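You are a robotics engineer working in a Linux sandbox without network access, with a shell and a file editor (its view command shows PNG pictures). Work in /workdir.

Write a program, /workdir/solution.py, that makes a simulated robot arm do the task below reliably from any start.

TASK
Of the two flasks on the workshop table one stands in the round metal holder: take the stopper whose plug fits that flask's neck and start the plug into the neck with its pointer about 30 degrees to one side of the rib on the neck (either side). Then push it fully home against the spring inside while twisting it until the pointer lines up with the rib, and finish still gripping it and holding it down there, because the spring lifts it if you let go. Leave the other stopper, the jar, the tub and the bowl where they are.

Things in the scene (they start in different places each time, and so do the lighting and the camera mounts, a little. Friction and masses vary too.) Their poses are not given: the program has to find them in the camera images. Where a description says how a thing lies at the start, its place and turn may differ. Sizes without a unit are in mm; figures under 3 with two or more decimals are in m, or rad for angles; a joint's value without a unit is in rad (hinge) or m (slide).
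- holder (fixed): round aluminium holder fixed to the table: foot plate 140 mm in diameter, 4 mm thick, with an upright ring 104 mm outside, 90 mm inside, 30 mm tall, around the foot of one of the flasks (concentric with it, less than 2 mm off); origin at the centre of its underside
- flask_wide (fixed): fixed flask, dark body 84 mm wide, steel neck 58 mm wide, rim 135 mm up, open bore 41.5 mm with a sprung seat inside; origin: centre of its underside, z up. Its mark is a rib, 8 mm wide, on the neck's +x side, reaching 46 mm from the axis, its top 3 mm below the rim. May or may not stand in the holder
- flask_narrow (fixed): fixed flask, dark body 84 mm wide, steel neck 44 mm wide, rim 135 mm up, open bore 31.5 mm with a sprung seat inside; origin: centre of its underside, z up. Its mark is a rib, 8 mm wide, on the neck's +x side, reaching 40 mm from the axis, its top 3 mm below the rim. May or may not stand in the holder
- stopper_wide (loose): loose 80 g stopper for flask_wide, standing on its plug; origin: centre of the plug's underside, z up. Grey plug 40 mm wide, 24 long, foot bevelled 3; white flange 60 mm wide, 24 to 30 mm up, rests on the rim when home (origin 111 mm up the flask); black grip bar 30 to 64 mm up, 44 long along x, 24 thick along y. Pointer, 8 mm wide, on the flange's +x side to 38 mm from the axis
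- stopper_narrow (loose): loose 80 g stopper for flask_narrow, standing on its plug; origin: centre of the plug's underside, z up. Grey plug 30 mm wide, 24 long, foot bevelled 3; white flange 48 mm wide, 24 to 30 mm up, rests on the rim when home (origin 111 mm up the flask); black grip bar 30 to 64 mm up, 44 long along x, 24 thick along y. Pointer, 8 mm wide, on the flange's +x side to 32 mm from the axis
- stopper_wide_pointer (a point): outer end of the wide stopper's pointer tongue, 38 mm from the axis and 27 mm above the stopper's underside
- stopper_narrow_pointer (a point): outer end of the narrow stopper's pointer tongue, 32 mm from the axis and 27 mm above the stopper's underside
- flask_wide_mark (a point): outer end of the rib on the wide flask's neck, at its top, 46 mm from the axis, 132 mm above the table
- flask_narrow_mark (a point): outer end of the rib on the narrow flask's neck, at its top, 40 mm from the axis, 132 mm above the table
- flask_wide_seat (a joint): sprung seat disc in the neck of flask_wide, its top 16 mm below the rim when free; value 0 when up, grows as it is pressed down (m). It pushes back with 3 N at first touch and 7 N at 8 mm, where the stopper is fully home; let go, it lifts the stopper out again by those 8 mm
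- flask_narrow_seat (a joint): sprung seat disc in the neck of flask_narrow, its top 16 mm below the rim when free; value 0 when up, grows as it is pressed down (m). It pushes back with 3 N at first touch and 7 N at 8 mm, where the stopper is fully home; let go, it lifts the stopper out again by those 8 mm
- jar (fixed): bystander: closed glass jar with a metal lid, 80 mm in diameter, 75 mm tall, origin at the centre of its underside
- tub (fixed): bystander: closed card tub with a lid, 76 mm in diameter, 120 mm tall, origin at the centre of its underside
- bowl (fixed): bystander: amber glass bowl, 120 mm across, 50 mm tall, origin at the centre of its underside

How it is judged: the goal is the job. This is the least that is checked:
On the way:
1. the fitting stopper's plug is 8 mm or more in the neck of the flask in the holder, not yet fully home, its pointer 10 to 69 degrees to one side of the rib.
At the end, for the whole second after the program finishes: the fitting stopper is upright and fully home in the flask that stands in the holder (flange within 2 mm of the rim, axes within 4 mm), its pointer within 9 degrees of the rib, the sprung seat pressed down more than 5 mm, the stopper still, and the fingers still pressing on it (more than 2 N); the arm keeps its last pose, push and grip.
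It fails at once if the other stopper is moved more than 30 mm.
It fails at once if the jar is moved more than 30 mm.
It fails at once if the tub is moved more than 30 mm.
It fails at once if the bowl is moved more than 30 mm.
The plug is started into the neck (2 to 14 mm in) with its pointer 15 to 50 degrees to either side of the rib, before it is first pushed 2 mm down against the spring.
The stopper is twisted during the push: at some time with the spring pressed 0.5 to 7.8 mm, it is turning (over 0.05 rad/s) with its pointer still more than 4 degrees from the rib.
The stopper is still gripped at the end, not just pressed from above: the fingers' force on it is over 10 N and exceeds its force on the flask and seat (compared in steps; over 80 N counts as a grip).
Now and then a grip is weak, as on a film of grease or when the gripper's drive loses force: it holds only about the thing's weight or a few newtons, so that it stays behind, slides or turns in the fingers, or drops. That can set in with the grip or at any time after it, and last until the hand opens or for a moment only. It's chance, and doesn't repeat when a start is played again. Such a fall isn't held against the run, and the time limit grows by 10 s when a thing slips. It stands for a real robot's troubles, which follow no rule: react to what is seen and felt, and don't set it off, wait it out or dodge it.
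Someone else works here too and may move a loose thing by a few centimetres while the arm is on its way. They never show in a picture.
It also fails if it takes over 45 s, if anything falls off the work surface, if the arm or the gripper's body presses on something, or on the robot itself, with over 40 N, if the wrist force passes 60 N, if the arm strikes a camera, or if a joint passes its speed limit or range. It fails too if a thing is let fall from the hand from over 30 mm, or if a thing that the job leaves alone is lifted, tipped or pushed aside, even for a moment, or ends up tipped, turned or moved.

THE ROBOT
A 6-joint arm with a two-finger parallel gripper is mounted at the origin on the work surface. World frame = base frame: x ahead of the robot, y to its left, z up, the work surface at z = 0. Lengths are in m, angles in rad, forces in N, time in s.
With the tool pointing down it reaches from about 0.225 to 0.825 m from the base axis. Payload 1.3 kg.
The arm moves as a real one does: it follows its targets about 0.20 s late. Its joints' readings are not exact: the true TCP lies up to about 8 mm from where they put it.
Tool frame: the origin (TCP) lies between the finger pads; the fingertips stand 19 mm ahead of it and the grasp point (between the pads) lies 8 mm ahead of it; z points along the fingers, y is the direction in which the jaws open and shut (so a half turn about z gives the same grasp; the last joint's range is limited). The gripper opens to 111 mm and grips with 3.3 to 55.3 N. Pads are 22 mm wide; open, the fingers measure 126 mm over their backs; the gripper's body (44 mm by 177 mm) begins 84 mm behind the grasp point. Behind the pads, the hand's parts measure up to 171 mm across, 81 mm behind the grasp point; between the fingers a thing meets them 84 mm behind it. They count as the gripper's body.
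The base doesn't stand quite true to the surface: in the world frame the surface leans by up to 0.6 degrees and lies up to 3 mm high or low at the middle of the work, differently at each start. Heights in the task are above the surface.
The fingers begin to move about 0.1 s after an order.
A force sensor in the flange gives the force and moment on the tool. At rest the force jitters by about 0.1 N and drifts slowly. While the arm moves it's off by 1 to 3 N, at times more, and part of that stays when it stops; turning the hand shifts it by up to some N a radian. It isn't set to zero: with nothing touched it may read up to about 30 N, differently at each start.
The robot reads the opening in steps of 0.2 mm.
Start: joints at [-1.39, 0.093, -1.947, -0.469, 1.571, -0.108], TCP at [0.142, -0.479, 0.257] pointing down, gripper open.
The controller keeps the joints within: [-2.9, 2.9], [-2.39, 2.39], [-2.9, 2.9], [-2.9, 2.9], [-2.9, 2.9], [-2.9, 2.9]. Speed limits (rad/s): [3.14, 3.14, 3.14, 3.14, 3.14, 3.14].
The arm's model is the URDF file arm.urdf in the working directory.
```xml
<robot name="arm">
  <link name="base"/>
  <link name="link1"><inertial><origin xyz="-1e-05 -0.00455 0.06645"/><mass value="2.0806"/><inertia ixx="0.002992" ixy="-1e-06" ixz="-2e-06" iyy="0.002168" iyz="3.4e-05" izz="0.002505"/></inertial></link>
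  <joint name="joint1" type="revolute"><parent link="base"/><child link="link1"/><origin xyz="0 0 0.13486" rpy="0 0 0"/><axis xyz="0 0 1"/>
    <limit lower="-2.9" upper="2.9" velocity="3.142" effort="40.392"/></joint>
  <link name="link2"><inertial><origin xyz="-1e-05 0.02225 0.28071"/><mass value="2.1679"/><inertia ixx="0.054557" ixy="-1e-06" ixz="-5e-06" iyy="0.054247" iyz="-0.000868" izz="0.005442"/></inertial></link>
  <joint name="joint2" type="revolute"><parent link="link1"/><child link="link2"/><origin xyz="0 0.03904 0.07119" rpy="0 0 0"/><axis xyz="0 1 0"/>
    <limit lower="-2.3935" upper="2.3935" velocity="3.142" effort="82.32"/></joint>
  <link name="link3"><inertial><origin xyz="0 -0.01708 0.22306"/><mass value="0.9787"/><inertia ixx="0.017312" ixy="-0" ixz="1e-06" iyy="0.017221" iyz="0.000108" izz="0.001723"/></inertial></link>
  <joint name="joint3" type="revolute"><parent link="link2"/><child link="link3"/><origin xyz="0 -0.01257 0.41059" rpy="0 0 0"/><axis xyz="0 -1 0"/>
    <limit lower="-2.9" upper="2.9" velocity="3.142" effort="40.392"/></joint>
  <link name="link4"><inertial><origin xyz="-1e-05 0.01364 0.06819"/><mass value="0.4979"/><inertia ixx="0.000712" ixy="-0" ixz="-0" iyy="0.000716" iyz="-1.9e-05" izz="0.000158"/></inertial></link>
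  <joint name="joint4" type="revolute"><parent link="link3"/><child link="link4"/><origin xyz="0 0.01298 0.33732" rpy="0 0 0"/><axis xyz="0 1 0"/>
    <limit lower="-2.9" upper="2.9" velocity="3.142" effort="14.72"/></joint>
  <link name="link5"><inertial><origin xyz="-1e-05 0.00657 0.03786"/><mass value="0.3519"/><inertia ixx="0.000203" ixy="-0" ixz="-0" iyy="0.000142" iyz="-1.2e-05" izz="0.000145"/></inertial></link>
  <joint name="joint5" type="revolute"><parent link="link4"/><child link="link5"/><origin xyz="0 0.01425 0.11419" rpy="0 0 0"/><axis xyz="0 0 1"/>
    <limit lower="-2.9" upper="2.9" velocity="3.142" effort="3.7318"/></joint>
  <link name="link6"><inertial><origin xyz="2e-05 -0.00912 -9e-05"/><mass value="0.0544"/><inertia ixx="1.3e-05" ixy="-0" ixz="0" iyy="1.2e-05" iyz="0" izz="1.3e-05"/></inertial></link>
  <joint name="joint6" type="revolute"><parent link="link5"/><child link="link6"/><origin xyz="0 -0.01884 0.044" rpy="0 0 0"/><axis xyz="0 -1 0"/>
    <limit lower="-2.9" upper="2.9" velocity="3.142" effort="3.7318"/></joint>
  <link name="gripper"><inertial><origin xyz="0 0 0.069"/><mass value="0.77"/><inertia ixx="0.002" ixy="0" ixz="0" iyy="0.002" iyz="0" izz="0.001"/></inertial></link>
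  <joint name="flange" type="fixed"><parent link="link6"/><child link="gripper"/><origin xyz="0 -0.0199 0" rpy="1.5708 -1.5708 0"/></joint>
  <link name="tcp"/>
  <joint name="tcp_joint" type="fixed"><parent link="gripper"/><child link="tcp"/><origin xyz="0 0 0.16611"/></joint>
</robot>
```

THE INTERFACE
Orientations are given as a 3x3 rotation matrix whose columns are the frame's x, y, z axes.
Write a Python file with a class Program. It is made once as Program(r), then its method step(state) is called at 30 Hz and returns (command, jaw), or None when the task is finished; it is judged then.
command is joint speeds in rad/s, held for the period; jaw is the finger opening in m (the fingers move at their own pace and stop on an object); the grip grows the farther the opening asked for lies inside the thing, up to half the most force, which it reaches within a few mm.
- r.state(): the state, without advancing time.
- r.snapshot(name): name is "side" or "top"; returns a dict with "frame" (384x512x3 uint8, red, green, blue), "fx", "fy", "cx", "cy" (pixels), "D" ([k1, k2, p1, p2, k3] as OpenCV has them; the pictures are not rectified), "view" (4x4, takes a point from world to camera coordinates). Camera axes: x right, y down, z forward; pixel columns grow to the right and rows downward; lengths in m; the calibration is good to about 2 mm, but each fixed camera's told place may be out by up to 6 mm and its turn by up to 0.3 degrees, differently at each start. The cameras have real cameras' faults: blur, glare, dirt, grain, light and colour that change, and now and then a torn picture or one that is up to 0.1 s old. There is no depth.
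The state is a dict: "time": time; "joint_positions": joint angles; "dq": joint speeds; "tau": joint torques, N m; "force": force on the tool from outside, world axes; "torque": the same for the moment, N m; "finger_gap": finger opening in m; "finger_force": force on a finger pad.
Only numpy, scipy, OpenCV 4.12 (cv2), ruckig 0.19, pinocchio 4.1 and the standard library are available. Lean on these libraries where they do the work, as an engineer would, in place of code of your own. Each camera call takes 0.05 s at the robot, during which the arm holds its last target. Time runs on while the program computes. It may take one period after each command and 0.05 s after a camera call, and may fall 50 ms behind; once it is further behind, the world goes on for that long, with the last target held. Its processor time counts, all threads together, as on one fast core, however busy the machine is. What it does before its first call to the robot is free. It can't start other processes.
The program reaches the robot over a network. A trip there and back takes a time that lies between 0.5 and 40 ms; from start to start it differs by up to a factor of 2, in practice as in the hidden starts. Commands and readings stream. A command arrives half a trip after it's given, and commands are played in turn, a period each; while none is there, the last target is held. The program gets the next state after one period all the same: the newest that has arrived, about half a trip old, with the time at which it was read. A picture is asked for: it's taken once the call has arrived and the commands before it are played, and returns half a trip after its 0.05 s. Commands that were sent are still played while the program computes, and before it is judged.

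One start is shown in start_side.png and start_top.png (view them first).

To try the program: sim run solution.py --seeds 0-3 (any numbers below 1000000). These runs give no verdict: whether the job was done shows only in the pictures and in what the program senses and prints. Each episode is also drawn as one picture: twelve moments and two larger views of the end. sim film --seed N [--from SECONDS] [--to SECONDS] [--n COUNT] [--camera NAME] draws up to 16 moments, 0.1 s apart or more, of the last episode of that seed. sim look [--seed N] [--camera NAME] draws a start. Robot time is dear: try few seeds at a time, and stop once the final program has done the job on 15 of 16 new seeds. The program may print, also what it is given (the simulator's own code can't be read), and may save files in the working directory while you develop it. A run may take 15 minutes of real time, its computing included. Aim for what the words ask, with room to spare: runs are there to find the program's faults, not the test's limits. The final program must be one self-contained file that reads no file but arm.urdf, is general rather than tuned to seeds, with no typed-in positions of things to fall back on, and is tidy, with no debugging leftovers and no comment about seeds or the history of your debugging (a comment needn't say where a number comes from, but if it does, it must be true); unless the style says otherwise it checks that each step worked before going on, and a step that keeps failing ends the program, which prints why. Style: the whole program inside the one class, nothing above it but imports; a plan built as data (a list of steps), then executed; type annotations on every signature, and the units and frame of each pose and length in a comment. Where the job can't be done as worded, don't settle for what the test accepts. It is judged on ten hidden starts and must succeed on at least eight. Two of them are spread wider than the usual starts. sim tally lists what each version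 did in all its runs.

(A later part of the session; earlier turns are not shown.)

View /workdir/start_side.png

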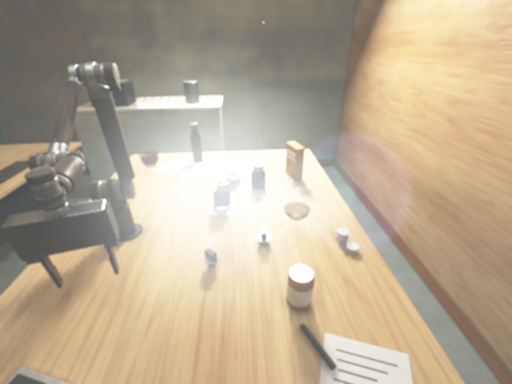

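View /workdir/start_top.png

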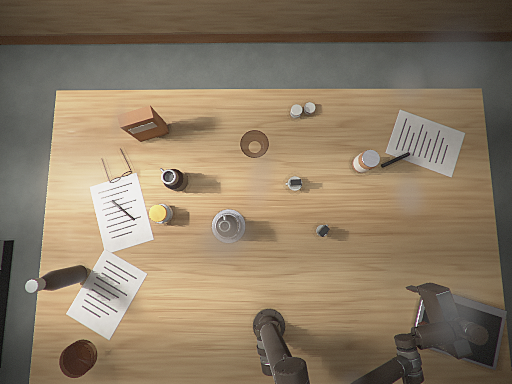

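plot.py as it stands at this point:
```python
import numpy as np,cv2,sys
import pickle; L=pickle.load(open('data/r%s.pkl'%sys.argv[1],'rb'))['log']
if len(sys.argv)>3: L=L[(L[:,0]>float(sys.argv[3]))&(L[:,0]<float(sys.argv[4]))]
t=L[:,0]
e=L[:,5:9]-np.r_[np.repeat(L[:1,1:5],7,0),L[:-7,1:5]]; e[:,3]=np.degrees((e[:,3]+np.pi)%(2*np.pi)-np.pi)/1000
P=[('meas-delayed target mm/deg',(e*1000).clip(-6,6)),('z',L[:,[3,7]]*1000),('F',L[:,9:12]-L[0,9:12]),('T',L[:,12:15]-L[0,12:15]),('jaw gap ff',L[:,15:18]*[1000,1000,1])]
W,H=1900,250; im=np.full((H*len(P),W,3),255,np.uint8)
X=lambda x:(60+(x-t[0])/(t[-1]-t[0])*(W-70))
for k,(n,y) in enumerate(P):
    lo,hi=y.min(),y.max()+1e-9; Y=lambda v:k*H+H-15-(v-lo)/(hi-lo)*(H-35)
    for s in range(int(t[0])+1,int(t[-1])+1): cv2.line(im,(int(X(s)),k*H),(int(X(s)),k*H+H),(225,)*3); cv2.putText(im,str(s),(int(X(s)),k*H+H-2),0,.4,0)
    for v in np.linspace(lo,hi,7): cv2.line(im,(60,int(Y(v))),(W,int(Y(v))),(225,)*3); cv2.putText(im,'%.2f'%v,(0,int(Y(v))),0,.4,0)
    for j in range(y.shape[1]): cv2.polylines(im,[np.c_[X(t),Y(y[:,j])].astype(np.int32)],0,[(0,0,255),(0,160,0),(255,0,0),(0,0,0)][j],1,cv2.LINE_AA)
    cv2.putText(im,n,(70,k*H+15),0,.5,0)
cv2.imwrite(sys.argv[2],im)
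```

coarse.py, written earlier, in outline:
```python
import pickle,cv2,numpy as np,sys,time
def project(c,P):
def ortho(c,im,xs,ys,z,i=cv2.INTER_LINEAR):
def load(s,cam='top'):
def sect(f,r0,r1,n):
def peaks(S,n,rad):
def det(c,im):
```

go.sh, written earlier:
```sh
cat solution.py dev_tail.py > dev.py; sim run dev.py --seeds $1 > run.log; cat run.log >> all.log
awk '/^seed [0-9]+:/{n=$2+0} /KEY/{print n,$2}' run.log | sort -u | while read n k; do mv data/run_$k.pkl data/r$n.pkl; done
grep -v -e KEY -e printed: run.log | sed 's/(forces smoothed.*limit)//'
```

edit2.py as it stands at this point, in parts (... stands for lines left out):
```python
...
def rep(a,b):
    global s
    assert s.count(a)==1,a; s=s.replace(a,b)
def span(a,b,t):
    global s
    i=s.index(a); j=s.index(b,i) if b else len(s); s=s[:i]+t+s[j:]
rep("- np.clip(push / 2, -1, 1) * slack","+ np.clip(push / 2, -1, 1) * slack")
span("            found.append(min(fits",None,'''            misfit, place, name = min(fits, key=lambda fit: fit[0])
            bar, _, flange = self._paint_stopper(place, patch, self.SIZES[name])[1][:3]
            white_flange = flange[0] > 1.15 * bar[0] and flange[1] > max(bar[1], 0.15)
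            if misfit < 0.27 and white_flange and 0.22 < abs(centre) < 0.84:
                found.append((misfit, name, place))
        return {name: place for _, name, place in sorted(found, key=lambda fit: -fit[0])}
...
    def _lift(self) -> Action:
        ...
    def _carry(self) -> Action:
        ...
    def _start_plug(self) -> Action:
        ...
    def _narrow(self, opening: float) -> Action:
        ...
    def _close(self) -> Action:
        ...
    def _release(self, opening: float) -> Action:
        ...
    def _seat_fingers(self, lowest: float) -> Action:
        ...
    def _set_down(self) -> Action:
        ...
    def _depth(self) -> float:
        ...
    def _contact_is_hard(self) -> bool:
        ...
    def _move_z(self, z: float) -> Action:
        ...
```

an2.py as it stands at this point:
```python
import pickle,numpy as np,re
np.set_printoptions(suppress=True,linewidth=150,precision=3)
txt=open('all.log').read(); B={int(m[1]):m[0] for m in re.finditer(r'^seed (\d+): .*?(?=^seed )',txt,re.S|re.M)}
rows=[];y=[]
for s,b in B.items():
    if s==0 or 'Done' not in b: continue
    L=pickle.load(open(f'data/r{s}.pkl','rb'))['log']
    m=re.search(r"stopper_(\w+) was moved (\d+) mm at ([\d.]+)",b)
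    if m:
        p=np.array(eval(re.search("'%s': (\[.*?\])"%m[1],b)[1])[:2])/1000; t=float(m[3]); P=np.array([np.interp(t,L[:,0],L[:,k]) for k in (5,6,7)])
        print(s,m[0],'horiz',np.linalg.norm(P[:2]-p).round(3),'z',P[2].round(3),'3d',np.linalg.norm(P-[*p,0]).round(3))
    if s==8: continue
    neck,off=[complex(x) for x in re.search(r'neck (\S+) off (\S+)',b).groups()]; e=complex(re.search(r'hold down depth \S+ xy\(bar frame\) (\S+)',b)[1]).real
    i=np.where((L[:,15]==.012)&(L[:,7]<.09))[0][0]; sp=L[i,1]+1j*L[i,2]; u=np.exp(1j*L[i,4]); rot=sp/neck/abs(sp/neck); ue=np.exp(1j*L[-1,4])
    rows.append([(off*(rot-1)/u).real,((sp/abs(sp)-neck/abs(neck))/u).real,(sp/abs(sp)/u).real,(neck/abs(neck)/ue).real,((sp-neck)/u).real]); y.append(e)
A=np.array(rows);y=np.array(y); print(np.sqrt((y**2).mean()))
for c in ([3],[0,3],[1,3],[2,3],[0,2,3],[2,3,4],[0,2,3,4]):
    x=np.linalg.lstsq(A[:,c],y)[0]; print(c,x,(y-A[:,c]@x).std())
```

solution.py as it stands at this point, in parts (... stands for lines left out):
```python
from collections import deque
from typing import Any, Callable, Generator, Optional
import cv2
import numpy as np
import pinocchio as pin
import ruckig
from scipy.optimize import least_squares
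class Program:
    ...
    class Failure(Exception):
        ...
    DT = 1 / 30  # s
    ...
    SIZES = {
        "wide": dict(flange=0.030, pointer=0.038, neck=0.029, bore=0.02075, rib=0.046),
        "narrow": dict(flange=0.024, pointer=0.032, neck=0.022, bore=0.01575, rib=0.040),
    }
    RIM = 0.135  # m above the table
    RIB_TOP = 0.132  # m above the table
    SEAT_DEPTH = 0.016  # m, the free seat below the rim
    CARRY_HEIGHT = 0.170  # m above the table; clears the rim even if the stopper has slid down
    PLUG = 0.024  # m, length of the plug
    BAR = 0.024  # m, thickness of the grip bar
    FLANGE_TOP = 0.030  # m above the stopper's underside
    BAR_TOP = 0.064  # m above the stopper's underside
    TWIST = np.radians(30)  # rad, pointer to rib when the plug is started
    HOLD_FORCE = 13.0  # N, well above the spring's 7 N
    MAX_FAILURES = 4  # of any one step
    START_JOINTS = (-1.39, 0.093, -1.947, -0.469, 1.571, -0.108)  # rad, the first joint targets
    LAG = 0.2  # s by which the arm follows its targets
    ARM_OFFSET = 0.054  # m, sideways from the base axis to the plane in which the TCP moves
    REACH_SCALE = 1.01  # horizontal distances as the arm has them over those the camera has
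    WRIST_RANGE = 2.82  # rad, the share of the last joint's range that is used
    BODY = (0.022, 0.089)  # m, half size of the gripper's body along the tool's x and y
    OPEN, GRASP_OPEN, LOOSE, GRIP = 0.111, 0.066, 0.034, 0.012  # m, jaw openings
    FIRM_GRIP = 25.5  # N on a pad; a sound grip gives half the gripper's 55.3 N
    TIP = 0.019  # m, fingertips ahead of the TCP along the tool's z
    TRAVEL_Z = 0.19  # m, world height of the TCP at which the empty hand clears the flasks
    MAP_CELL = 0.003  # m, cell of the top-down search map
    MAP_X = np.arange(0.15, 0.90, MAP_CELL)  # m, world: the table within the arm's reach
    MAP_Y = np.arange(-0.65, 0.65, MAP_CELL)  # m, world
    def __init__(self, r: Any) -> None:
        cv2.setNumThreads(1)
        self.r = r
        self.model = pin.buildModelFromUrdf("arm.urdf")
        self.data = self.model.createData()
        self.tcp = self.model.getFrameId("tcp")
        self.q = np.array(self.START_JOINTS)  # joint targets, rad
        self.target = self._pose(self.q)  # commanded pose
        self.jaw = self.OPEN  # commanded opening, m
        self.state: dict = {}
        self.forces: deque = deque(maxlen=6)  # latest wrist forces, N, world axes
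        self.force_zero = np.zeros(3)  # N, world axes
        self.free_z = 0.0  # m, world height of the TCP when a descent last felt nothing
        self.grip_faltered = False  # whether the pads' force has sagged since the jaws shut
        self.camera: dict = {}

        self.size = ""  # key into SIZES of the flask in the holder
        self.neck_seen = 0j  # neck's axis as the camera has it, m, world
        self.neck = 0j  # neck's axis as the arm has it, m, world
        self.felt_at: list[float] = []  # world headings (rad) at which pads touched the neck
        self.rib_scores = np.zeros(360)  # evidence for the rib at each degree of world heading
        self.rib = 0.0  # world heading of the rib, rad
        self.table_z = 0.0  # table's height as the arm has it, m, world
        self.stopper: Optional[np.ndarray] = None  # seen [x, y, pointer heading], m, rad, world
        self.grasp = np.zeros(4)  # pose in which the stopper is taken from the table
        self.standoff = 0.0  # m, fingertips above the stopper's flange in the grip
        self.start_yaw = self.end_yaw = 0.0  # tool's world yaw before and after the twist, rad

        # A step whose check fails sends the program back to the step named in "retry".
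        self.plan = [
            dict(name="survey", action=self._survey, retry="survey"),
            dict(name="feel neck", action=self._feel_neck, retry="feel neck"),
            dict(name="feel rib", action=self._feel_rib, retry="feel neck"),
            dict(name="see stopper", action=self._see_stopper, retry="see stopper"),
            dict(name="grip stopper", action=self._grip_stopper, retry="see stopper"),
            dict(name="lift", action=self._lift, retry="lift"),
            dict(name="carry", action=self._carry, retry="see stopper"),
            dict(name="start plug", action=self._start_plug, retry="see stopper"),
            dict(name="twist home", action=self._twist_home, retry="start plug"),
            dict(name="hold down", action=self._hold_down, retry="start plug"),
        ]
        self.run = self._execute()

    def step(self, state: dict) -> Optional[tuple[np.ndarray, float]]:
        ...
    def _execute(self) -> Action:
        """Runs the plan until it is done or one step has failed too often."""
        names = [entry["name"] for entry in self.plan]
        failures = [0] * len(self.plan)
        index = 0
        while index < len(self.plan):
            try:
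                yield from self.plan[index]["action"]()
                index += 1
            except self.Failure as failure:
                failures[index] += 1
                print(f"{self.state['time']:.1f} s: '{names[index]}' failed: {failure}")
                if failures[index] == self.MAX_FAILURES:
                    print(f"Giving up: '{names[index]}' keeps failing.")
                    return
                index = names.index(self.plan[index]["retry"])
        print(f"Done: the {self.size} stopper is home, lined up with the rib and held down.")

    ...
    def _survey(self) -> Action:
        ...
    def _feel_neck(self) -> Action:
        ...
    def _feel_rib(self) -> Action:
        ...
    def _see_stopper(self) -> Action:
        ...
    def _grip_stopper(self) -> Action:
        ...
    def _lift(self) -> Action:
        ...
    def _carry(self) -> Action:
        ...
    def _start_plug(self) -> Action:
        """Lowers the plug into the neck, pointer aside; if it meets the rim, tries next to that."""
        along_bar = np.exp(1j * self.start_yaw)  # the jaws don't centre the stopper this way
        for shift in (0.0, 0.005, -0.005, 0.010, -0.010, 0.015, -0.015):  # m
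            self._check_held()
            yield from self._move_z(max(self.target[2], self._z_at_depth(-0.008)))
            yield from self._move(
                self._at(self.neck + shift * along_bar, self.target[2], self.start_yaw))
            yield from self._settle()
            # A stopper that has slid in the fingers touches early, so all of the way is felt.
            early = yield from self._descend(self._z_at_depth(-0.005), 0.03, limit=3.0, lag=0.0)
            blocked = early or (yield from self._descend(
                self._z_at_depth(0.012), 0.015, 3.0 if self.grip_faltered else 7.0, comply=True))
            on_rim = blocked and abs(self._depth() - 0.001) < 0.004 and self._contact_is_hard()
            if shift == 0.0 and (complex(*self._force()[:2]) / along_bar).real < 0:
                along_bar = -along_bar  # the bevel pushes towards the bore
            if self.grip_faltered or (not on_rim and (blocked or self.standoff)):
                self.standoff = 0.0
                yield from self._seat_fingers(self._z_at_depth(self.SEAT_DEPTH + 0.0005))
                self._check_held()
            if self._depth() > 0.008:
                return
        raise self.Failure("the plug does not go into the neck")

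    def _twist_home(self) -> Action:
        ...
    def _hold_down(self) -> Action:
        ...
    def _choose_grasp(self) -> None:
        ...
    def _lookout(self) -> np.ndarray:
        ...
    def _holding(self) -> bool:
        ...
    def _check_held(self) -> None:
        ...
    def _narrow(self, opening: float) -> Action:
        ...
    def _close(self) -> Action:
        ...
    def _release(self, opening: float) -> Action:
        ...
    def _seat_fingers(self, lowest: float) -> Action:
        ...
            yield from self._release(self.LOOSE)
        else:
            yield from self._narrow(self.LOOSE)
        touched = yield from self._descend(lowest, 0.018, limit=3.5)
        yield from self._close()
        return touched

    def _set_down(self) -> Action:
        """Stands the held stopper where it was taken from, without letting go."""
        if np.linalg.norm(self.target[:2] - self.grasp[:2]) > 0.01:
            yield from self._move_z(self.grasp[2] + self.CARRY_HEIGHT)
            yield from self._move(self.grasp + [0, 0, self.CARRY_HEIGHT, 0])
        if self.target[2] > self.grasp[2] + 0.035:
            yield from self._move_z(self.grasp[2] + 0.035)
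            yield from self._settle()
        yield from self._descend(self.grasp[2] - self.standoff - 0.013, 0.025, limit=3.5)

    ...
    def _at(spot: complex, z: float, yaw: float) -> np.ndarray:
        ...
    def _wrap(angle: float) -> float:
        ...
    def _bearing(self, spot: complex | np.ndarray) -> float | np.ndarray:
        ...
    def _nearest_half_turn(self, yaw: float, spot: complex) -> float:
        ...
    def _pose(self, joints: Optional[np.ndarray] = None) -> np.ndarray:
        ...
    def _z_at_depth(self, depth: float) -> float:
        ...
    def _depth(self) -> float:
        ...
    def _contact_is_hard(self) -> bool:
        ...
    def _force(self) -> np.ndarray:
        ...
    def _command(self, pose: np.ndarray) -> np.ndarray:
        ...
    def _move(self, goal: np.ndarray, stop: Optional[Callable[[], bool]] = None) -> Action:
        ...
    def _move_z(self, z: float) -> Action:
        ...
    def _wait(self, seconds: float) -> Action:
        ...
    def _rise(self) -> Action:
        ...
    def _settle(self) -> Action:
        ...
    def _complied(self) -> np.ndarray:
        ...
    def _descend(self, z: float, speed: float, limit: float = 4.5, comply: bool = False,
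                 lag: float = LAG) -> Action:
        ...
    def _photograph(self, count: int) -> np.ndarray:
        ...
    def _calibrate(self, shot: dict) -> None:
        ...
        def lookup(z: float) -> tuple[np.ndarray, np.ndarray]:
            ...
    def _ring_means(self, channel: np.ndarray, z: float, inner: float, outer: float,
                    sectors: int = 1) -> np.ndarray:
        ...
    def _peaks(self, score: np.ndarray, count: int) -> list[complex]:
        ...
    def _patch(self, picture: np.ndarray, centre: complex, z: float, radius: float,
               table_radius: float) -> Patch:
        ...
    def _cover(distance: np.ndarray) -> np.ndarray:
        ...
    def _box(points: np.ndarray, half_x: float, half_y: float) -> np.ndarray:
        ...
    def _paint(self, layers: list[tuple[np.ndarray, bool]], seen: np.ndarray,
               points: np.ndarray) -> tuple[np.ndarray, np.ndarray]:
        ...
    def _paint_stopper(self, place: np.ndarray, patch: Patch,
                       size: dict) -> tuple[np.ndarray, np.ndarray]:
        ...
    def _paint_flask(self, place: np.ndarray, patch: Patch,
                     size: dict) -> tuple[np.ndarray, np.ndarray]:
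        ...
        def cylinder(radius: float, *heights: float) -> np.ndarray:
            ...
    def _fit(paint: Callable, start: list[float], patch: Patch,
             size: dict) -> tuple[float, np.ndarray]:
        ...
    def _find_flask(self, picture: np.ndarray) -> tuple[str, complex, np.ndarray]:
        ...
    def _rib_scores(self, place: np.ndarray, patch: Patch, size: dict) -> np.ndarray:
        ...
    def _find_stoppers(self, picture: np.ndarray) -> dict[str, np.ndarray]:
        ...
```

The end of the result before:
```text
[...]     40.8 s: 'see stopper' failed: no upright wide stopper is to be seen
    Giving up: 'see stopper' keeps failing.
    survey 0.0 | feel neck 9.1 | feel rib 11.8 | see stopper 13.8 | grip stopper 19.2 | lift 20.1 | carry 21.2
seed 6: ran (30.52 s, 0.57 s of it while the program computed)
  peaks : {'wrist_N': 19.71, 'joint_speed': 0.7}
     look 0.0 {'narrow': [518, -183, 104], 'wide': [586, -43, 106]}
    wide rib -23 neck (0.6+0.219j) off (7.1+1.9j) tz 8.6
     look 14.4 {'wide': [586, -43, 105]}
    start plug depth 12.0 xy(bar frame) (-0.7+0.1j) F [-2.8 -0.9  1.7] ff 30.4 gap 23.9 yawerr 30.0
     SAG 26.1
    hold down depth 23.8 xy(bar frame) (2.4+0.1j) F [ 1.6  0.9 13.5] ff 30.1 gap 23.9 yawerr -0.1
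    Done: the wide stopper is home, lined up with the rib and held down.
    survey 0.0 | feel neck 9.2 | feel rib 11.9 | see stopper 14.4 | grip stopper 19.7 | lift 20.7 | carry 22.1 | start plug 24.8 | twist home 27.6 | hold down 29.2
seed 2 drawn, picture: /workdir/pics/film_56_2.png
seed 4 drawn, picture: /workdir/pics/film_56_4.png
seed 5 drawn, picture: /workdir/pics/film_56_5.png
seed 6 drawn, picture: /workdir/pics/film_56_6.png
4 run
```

```bash
cd /workdir; python3 plot.py 5 a.png 18.5 24.5; python3 -c "
import cv2,numpy as np
cv2.imwrite('b.png',np.vstack([cv2.imread(f'pics/film_56_{s}.png')[675:] for s in (2,5)]))"
```

View /workdir/a.png

View /workdir/b.png

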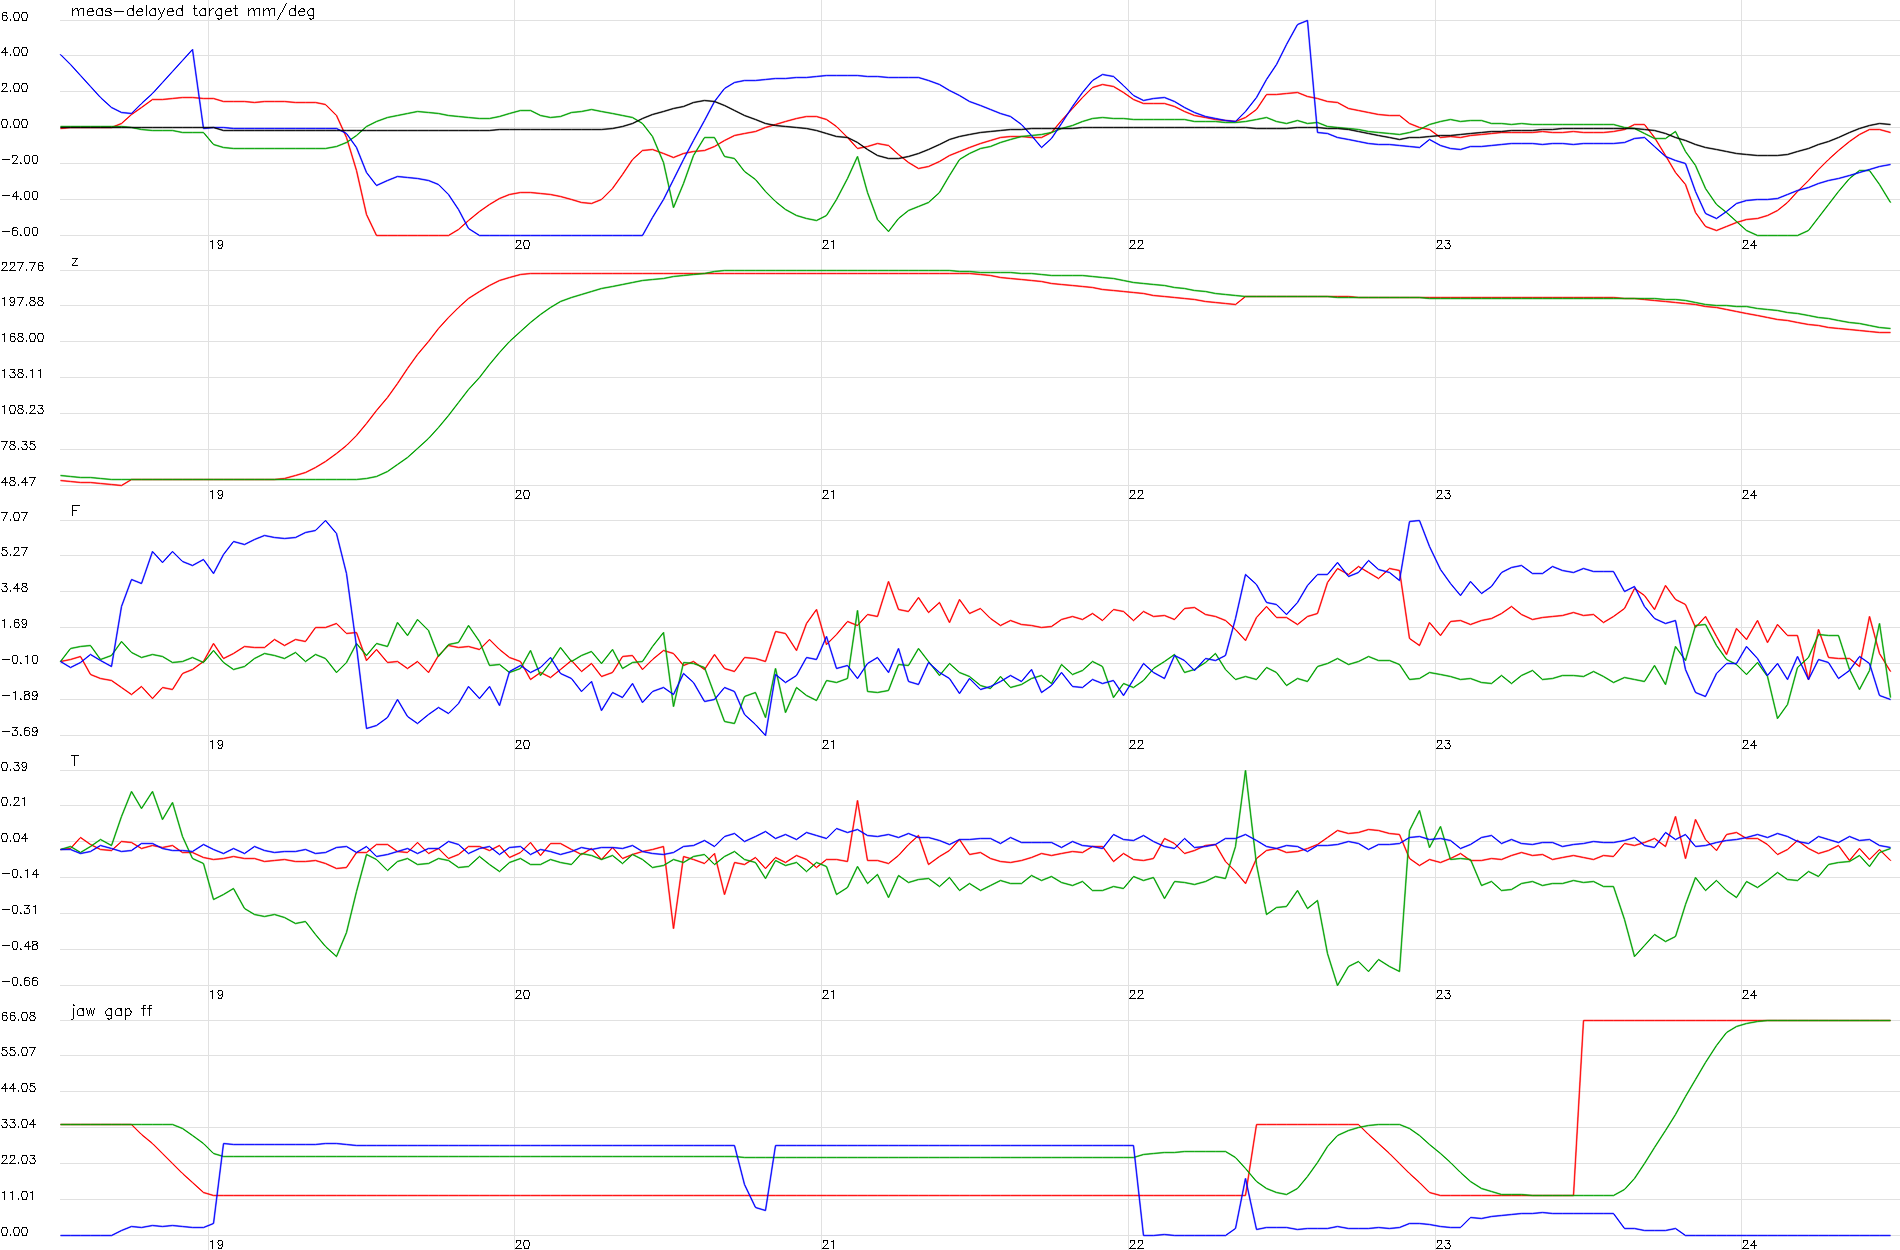

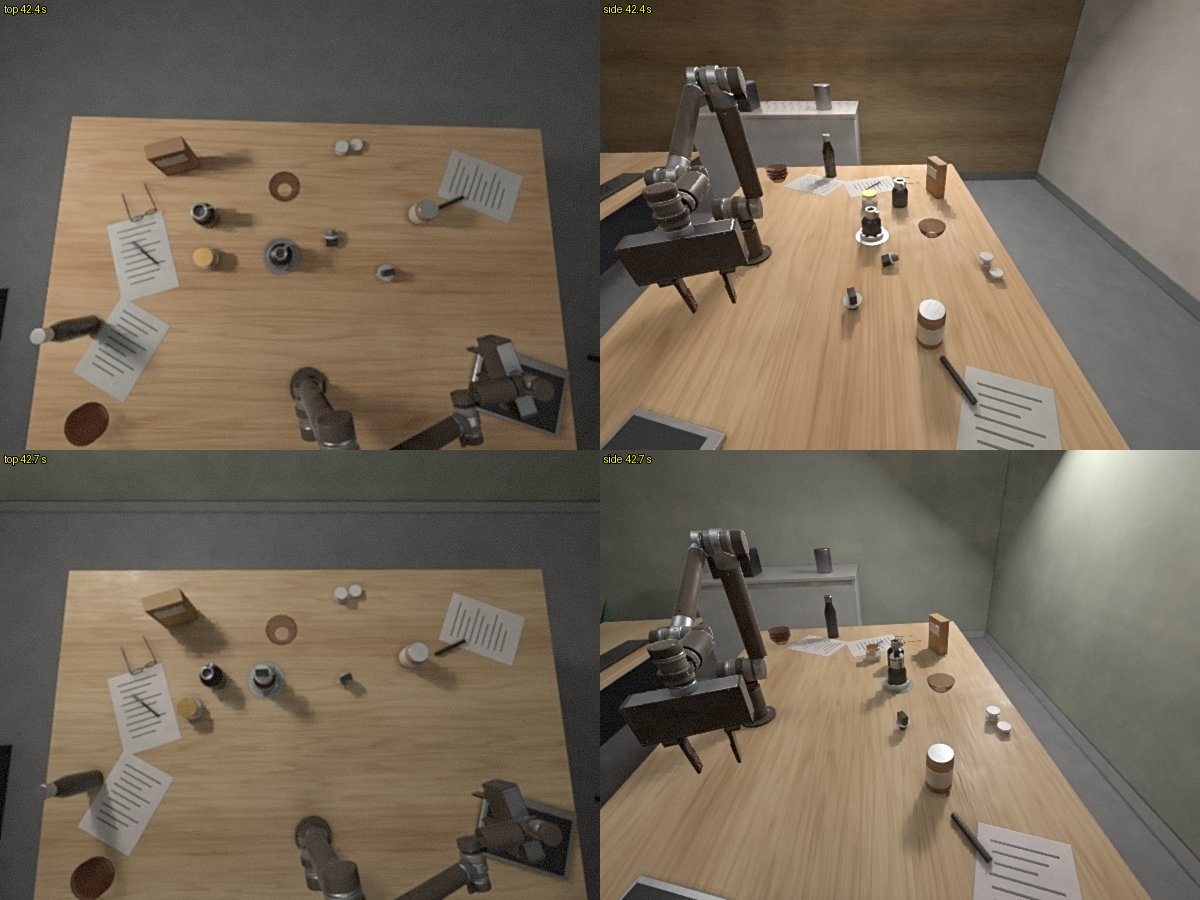

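```bash
cd /workdir; cat > edit4.py <<'E'
exec(open('edit2.py').read().split('rep("- np.clip')[0])
rep('''                self.standoff = 0.0
                yield from self._seat_fingers(self._z_at_depth(self.SEAT_DEPTH + 0.0005))
                self._check_held()
''','''                yield from self._regrip_at_neck()
''')
rep("    def _set_down",'''    def _regrip_at_neck(self) -> Action:
        """Grips the stopper afresh where it rests on the seat or the rim."""
        self.standoff = 0.0
        if not self._holding():  # it has dropped out of the fingers, into the neck below
            self.jaw = self.GRASP_OPEN
            yield from self._move_z(self.target[2] + 0.006)
            yield from self._wait(0.4)
            yield from self._descend(self._z_at_depth(-0.004), 0.03)
        yield from self._seat_fingers(self._z_at_depth(self.SEAT_DEPTH + 0.0005))
        self._check_held()

    def _set_down''')
rep('''        print(f"Done: the {self.size} stopper is home, lined up with the rib and held down.")''','''        print(f"Done: the {self.size} stopper is {1000 * self._depth():.1f} mm in, turned to the "
              f"rib, pushed with {self._force()[2]:.0f} N and gripped with "
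              f"{self.state['finger_force']:.0f} N.")''')
open('solution.py','w').write(s)
E
python3 edit4.py; bash goi.sh 5 | grep -v drawn
cat > chk_tail.py <<'E'

Dev=Program
class Program(Dev):
    def _choose_grasp(s):
        Dev._choose_grasp(s)
        if int(s.neck_seen.real*1e4)%2 and not s.standoff: s.standoff=.018; s.grasp[2]+=.018; s.marks.append('HIGH')
    def _execute(s):
        yield from Dev._execute(s)
        yield from s._move_z(s._z_at_depth(.015)); yield from s._wait(.6); yield from s._release(.06); yield from s._move_z(.24)
        yield from s._move(s._pose(np.array(s.START_JOINTS))); s._photograph(8); s.shot['n']=(s.neck_seen,s.rib)
E
sed 's/dev_tail.py/dev_tail.py chk_tail.py/' go.sh > goc.sh; bash goc.sh 9,30-34 | grep -v -e drawn -e look
cat > v3.py <<'E'
from coarse import *
A=[]
for s in (9,30,31,32,33,34):
    d=pickle.load(open(f'data/r{s}.pkl','rb')); c=d['shot']; n,r=c['n']; col=[]
    for im,z in ((d['pics'][0][1],.132),(d['pics'][-1][1],.148)):
        g=np.linspace(.07,-.07,320); o=ortho(c,im.astype(np.float32),n.real+g,n.imag+g,z,cv2.INTER_CUBIC); o=np.clip((o-o.min())*255/(np.percentile(o,99.8)-o.min()),0,255).astype(np.uint8)[...,::-1].copy()
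        pt=lambda q:(int(160-q*np.sin(r)*160/.07),int(160-q*np.cos(r)*160/.07)); cv2.line(o,pt(.05),pt(.065),(0,255,0),1); col.append(o)
    A.append(np.vstack(col))
cv2.imwrite('a.png',np.hstack(A))
E
python3 v3.py
```

View /workdir/a.png

```text
seed 5: ran (30.27 s, 0.58 s of it while the program computed)
  peaks : {'wrist_N': 15.62, 'joint_speed': 0.75}
     look 0.0 {'narrow': [547, -125, 112], 'wide': [524, -30, -150]}
    wide rib -59 neck (0.555+0.166j) off (3.9+0.5j) tz 5.9
     look 13.8 {'narrow': [547, -125, 111], 'wide': [523, -31, -150]}
     SAG 22.1
    start plug depth 15.6 xy(bar frame) (0.5-0.3j) F [-0.4 -0.4  2.4] ff 27.5 gap 24.1 yawerr -30.0
    hold down depth 23.6 xy(bar frame) (-0-0.5j) F [-1.1 -0.3 13. ] ff 28.3 gap 24.1 yawerr -0.8
    Done: the wide stopper is 23.6 mm in, turned to the rib, pushed with 13 N and gripped with 28 N.
    survey 0.0 | feel neck 9.1 | feel rib 11.7 | see stopper 13.8 | grip stopper 19.2 | lift 20.1 | carry 21.2 | start plug 25.1 | twist home 27.0 | hold down 29.0
1 run
seed 9: ran (34.45 s, 0.8 s of it while the program computed)
  peaks : {'wrist_N': 18.25, 'joint_speed': 0.53}; upsets: ['stopper_wide was moved 22 mm at 13.0 s']
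    wide rib 58 neck (0.532+0.127j) off (-3.3-2.4j) tz 4.6
    start plug depth 11.8 xy(bar frame) (-0.6-0.4j) F [-1.7 -0.7  1. ] ff 28.2 gap 24.1 yawerr -30.1
    hold down depth 23.7 xy(bar frame) (-1.3-0.6j) F [-3.7 -1.2 15.3] ff 30.9 gap 24.1 yawerr -0.3
    Done: the wide stopper is 23.7 mm in, turned to the rib, pushed with 15 N and gripped with 31 N.
    survey 0.0 | feel neck 8.6 | feel rib 11.4 | see stopper 15.2 | grip stopper 20.5 | lift 21.4 | carry 22.8 | start plug 25.4 | twist home 28.2 | hold down 28.8
seed 30: ran (35.27 s, 0.54 s of it while the program computed)
  peaks : {'wrist_N': 19.58, 'joint_speed': 0.53}
    wide rib -32 neck (0.418+0.101j) off (8.7+2.8j) tz 3.3
    start plug depth 16.0 xy(bar frame) (-0.2-0.2j) F [-1.   0.3  2.6] ff 27.5 gap 23.9 yawerr -30.0
    hold down depth 24.3 xy(bar frame) (-0.6-0.1j) F [-0.6  1.  11.5] ff 28.1 gap 23.9 yawerr -0.7
    Done: the wide stopper is 24.3 mm in, turned to the rib, pushed with 11 N and gripped with 28 N.
    survey 0.0 | feel neck 8.8 | feel rib 11.5 | HIGH | HIGH | see stopper 13.4 | grip stopper 17.7 | lift 18.7 | carry 20.5 | start plug 25.4 | twist home 27.3 | hold down 28.9
seed 31: ran (34.84 s, 0.52 s of it while the program computed)
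  peaks : {'wrist_N': 15.82, 'joint_speed': 0.75}; upsets: ['stopper_wide was moved 18 mm at 2.0 s']
    narrow rib 50 neck (0.463+0.182j) off (-4.2-1.4j) tz 6.4
    start plug depth 11.4 xy(bar frame) (-0.1-0.2j) F [-0.   0.1  0.7] ff 28.0 gap 24.1 yawerr 30.0
    hold down depth 24.2 xy(bar frame) (-0.2+0.1j) F [-0.8 -1.9 12. ] ff 29.3 gap 24.1 yawerr 0.9
    Done: the narrow stopper is 24.2 mm in, turned to the rib, pushed with 12 N and gripped with 29 N.
    survey 0.0 | feel neck 8.7 | feel rib 11.3 | see stopper 13.9 | grip stopper 19.1 | lift 20.0 | carry 21.7 | start plug 24.5 | twist home 27.4 | hold down 29.1
seed 32: ran (34.28 s, 0.56 s of it while the program computed)
  peaks : {'wrist_N': 14.48, 'joint_speed': 0.54}
    wide rib 9 neck (0.588+0.014j) off (5.3-10.1j) tz 8.2
    start plug depth 11.5 xy(bar frame) (-0.2-0.1j) F [-0.6 -0.1  1. ] ff 28.9 gap 23.9 yawerr 30.0
    hold down depth 24.4 xy(bar frame) (-0.8+0.6j) F [-0.4 -0.  12.8] ff 29.3 gap 23.9 yawerr 0.1
    Done: the wide stopper is 24.4 mm in, turned to the rib, pushed with 13 N and gripped with 29 N.
    survey 0.0 | feel neck 9.1 | feel rib 11.7 | see stopper 13.8 | grip stopper 19.1 | lift 20.1 | carry 21.2 | start plug 23.8 | twist home 26.8 | hold down 28.9
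seed 33: ran (34.78 s, 0.55 s of it while the program computed)
  peaks : {'wrist_N': 15.94, 'joint_speed': 0.73}
    narrow rib -45 neck (0.431+0.194j) off (4.5+0.6j) tz 4.9
    start plug depth 11.4 xy(bar frame) (-0.1+0j) F [-0.1  0.5  1. ] ff 28.4 gap 23.9 yawerr 30.0
    hold down depth 23.7 xy(bar frame) (-0.2+0.5j) F [-1.   0.8 11.6] ff 29.0 gap 23.9 yawerr 0.5
    Done: the narrow stopper is 23.7 mm in, turned to the rib, pushed with 12 N and gripped with 29 N.
    survey 0.0 | feel neck 9.1 | feel rib 11.7 | see stopper 14.3 | grip stopper 19.5 | lift 20.4 | carry 22.0 | start plug 24.7 | twist home 27.4 | hold down 29.0
seed 34: ran (36.91 s, 0.56 s of it while the program computed)
  peaks : {'wrist_N': 17.72, 'joint_speed': 0.53}
    wide rib 49 neck (0.483+0.276j) off (7.1+7.5j) tz 4.0
    start plug depth 15.8 xy(bar frame) (0.8+0.1j) F [0.5 0.5 2.5] ff 27.9 gap 23.9 yawerr 30.0
    hold down depth 24.0 xy(bar frame) (1.4-0.3j) F [-0.1 -0.2 11.2] ff 34.7 gap 23.9 yawerr 0.0
    Done: the wide stopper is 24.0 mm in, turned to the rib, pushed with 11 N and gripped with 35 N.
    survey 0.0 | feel neck 9.4 | feel rib 12.3 | HIGH | HIGH | see stopper 14.8 | grip stopper 18.9 | lift 19.9 | carry 21.5 | start plug 26.2 | twist home 28.1 | hold down 30.9
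6 run
```

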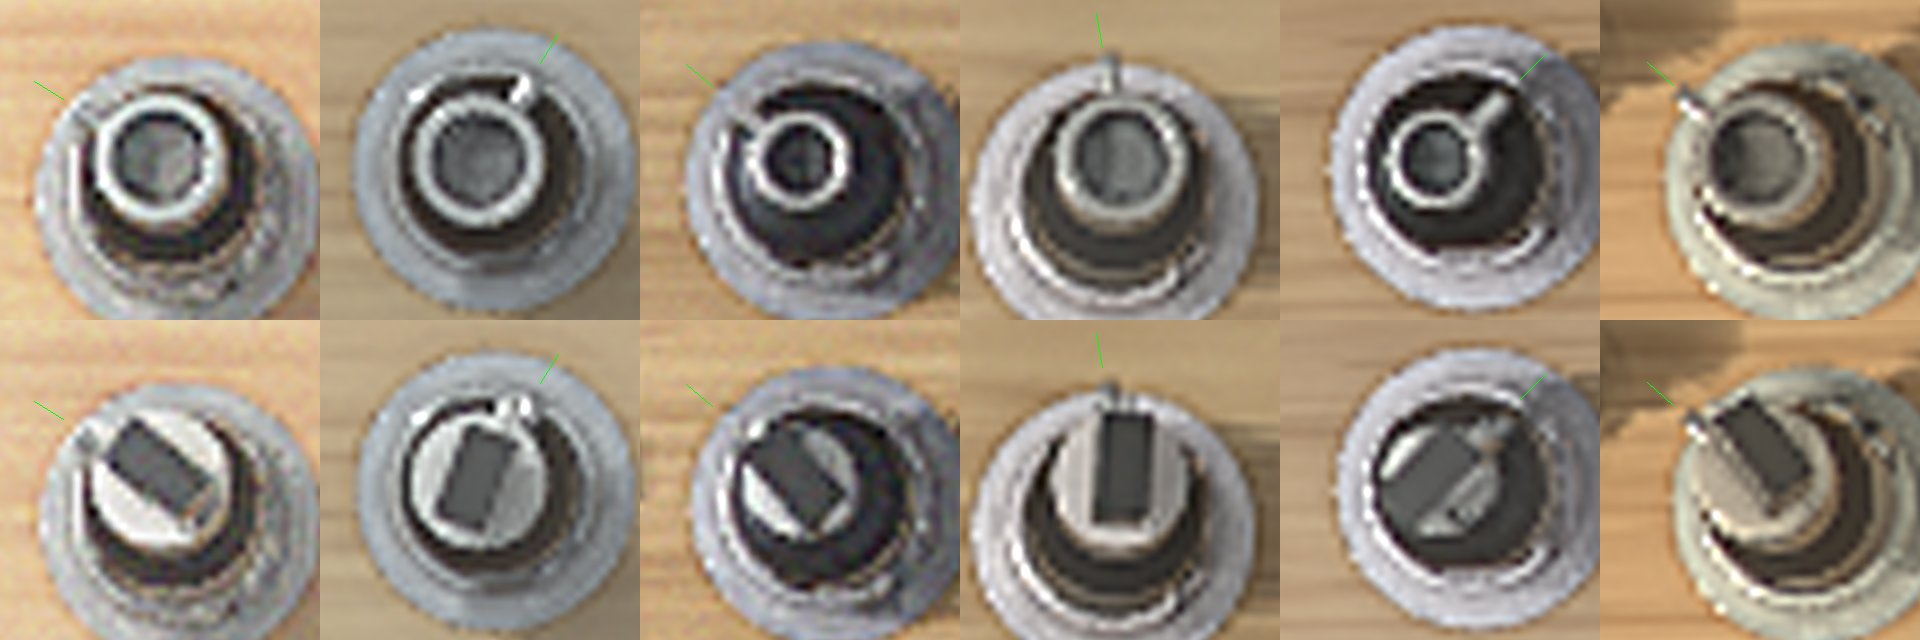

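```bash
cd /workdir; cat > chk_tail.py <<'E'

Dev=Program
class Program(Dev):
    def _execute(s):
        yield from Dev._execute(s)
        s._photograph(5)
        yield from s._move(s._at(complex(*s._pose()[:2]),s._z_at_depth(.013),s.target[3])); yield from s._wait(1.2); print('F before release',s._force().round(1))
        while s.jaw<.03: s.jaw+=.0004; yield from s._wait(s.DT)
        yield from s._release(.09); yield from s._wait(.3); yield from s._move_z(.24)
        yield from s._move(s._pose(np.array(s.START_JOINTS))); s._photograph(5); yield from s._wait(3); s._photograph(5); s.shot['n']=(s.neck_seen,s.rib)
E
bash goc.sh 30,32,34 | grep -e '^seed.*ran' -e hold -e release | grep -v survey
cat > v3.py <<'E'
from coarse import *
A=[]
for s in (30,32,34):
    d=pickle.load(open(f'data/r{s}.pkl','rb')); c=d['shot']; n,r=c['n']; col=[]
    for k,z,h in ((0,.132,.07),(-3,.29,.12),(-2,.183,.07),(-1,.183,.07)):
        g=np.linspace(h,-h,400); o=ortho(c,d['pics'][k][1].astype(np.float32),n.real+g,n.imag+g,z,cv2.INTER_CUBIC); o=np.clip((o-o.min())*255/(np.percentile(o,99.8)-o.min()),0,255).astype(np.uint8)[...,::-1].copy()
        a,b={0:(.046,.004),-3:(.026,.093)}.get(k,(.024,.014)); P=np.array([a+1j*b,a-1j*b,-a-1j*b,-a+1j*b])*np.exp(1j*r)*200/h
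        cv2.polylines(o,[np.c_[200-P.imag,200-P.real].astype(np.int32)],1,(0,255,0),1,cv2.LINE_AA); col.append(o)
    A.append(np.hstack(col))
cv2.imwrite('a.png',np.vstack(A))
E
python3 v3.py
```

View /workdir/a.png

```text
seed 30: ran (40.49 s, 0.57 s of it while the program computed)
    hold down depth 23.8 xy(bar frame) (0.1-0.2j) F [-0.5  0.8 11.6] ff 28.9 gap 23.9 yawerr -0.3
    F before release [ 4.5  1.9 -1.8]
seed 32: ran (40.03 s, 0.59 s of it while the program computed)
    hold down depth 24.4 xy(bar frame) (-0.7+0.6j) F [-0.5 -0.2 12.8] ff 29.1 gap 23.9 yawerr 0.1
    F before release [ 3.1  0.1 -0.5]
seed 34: ran (42.24 s, 0.57 s of it while the program computed)
    hold down depth 23.9 xy(bar frame) (1.8-0.6j) F [-1.   0.2 13. ] ff 30.8 gap 23.9 yawerr 0.1
    F before release [4.3 2.7 3.2]
```

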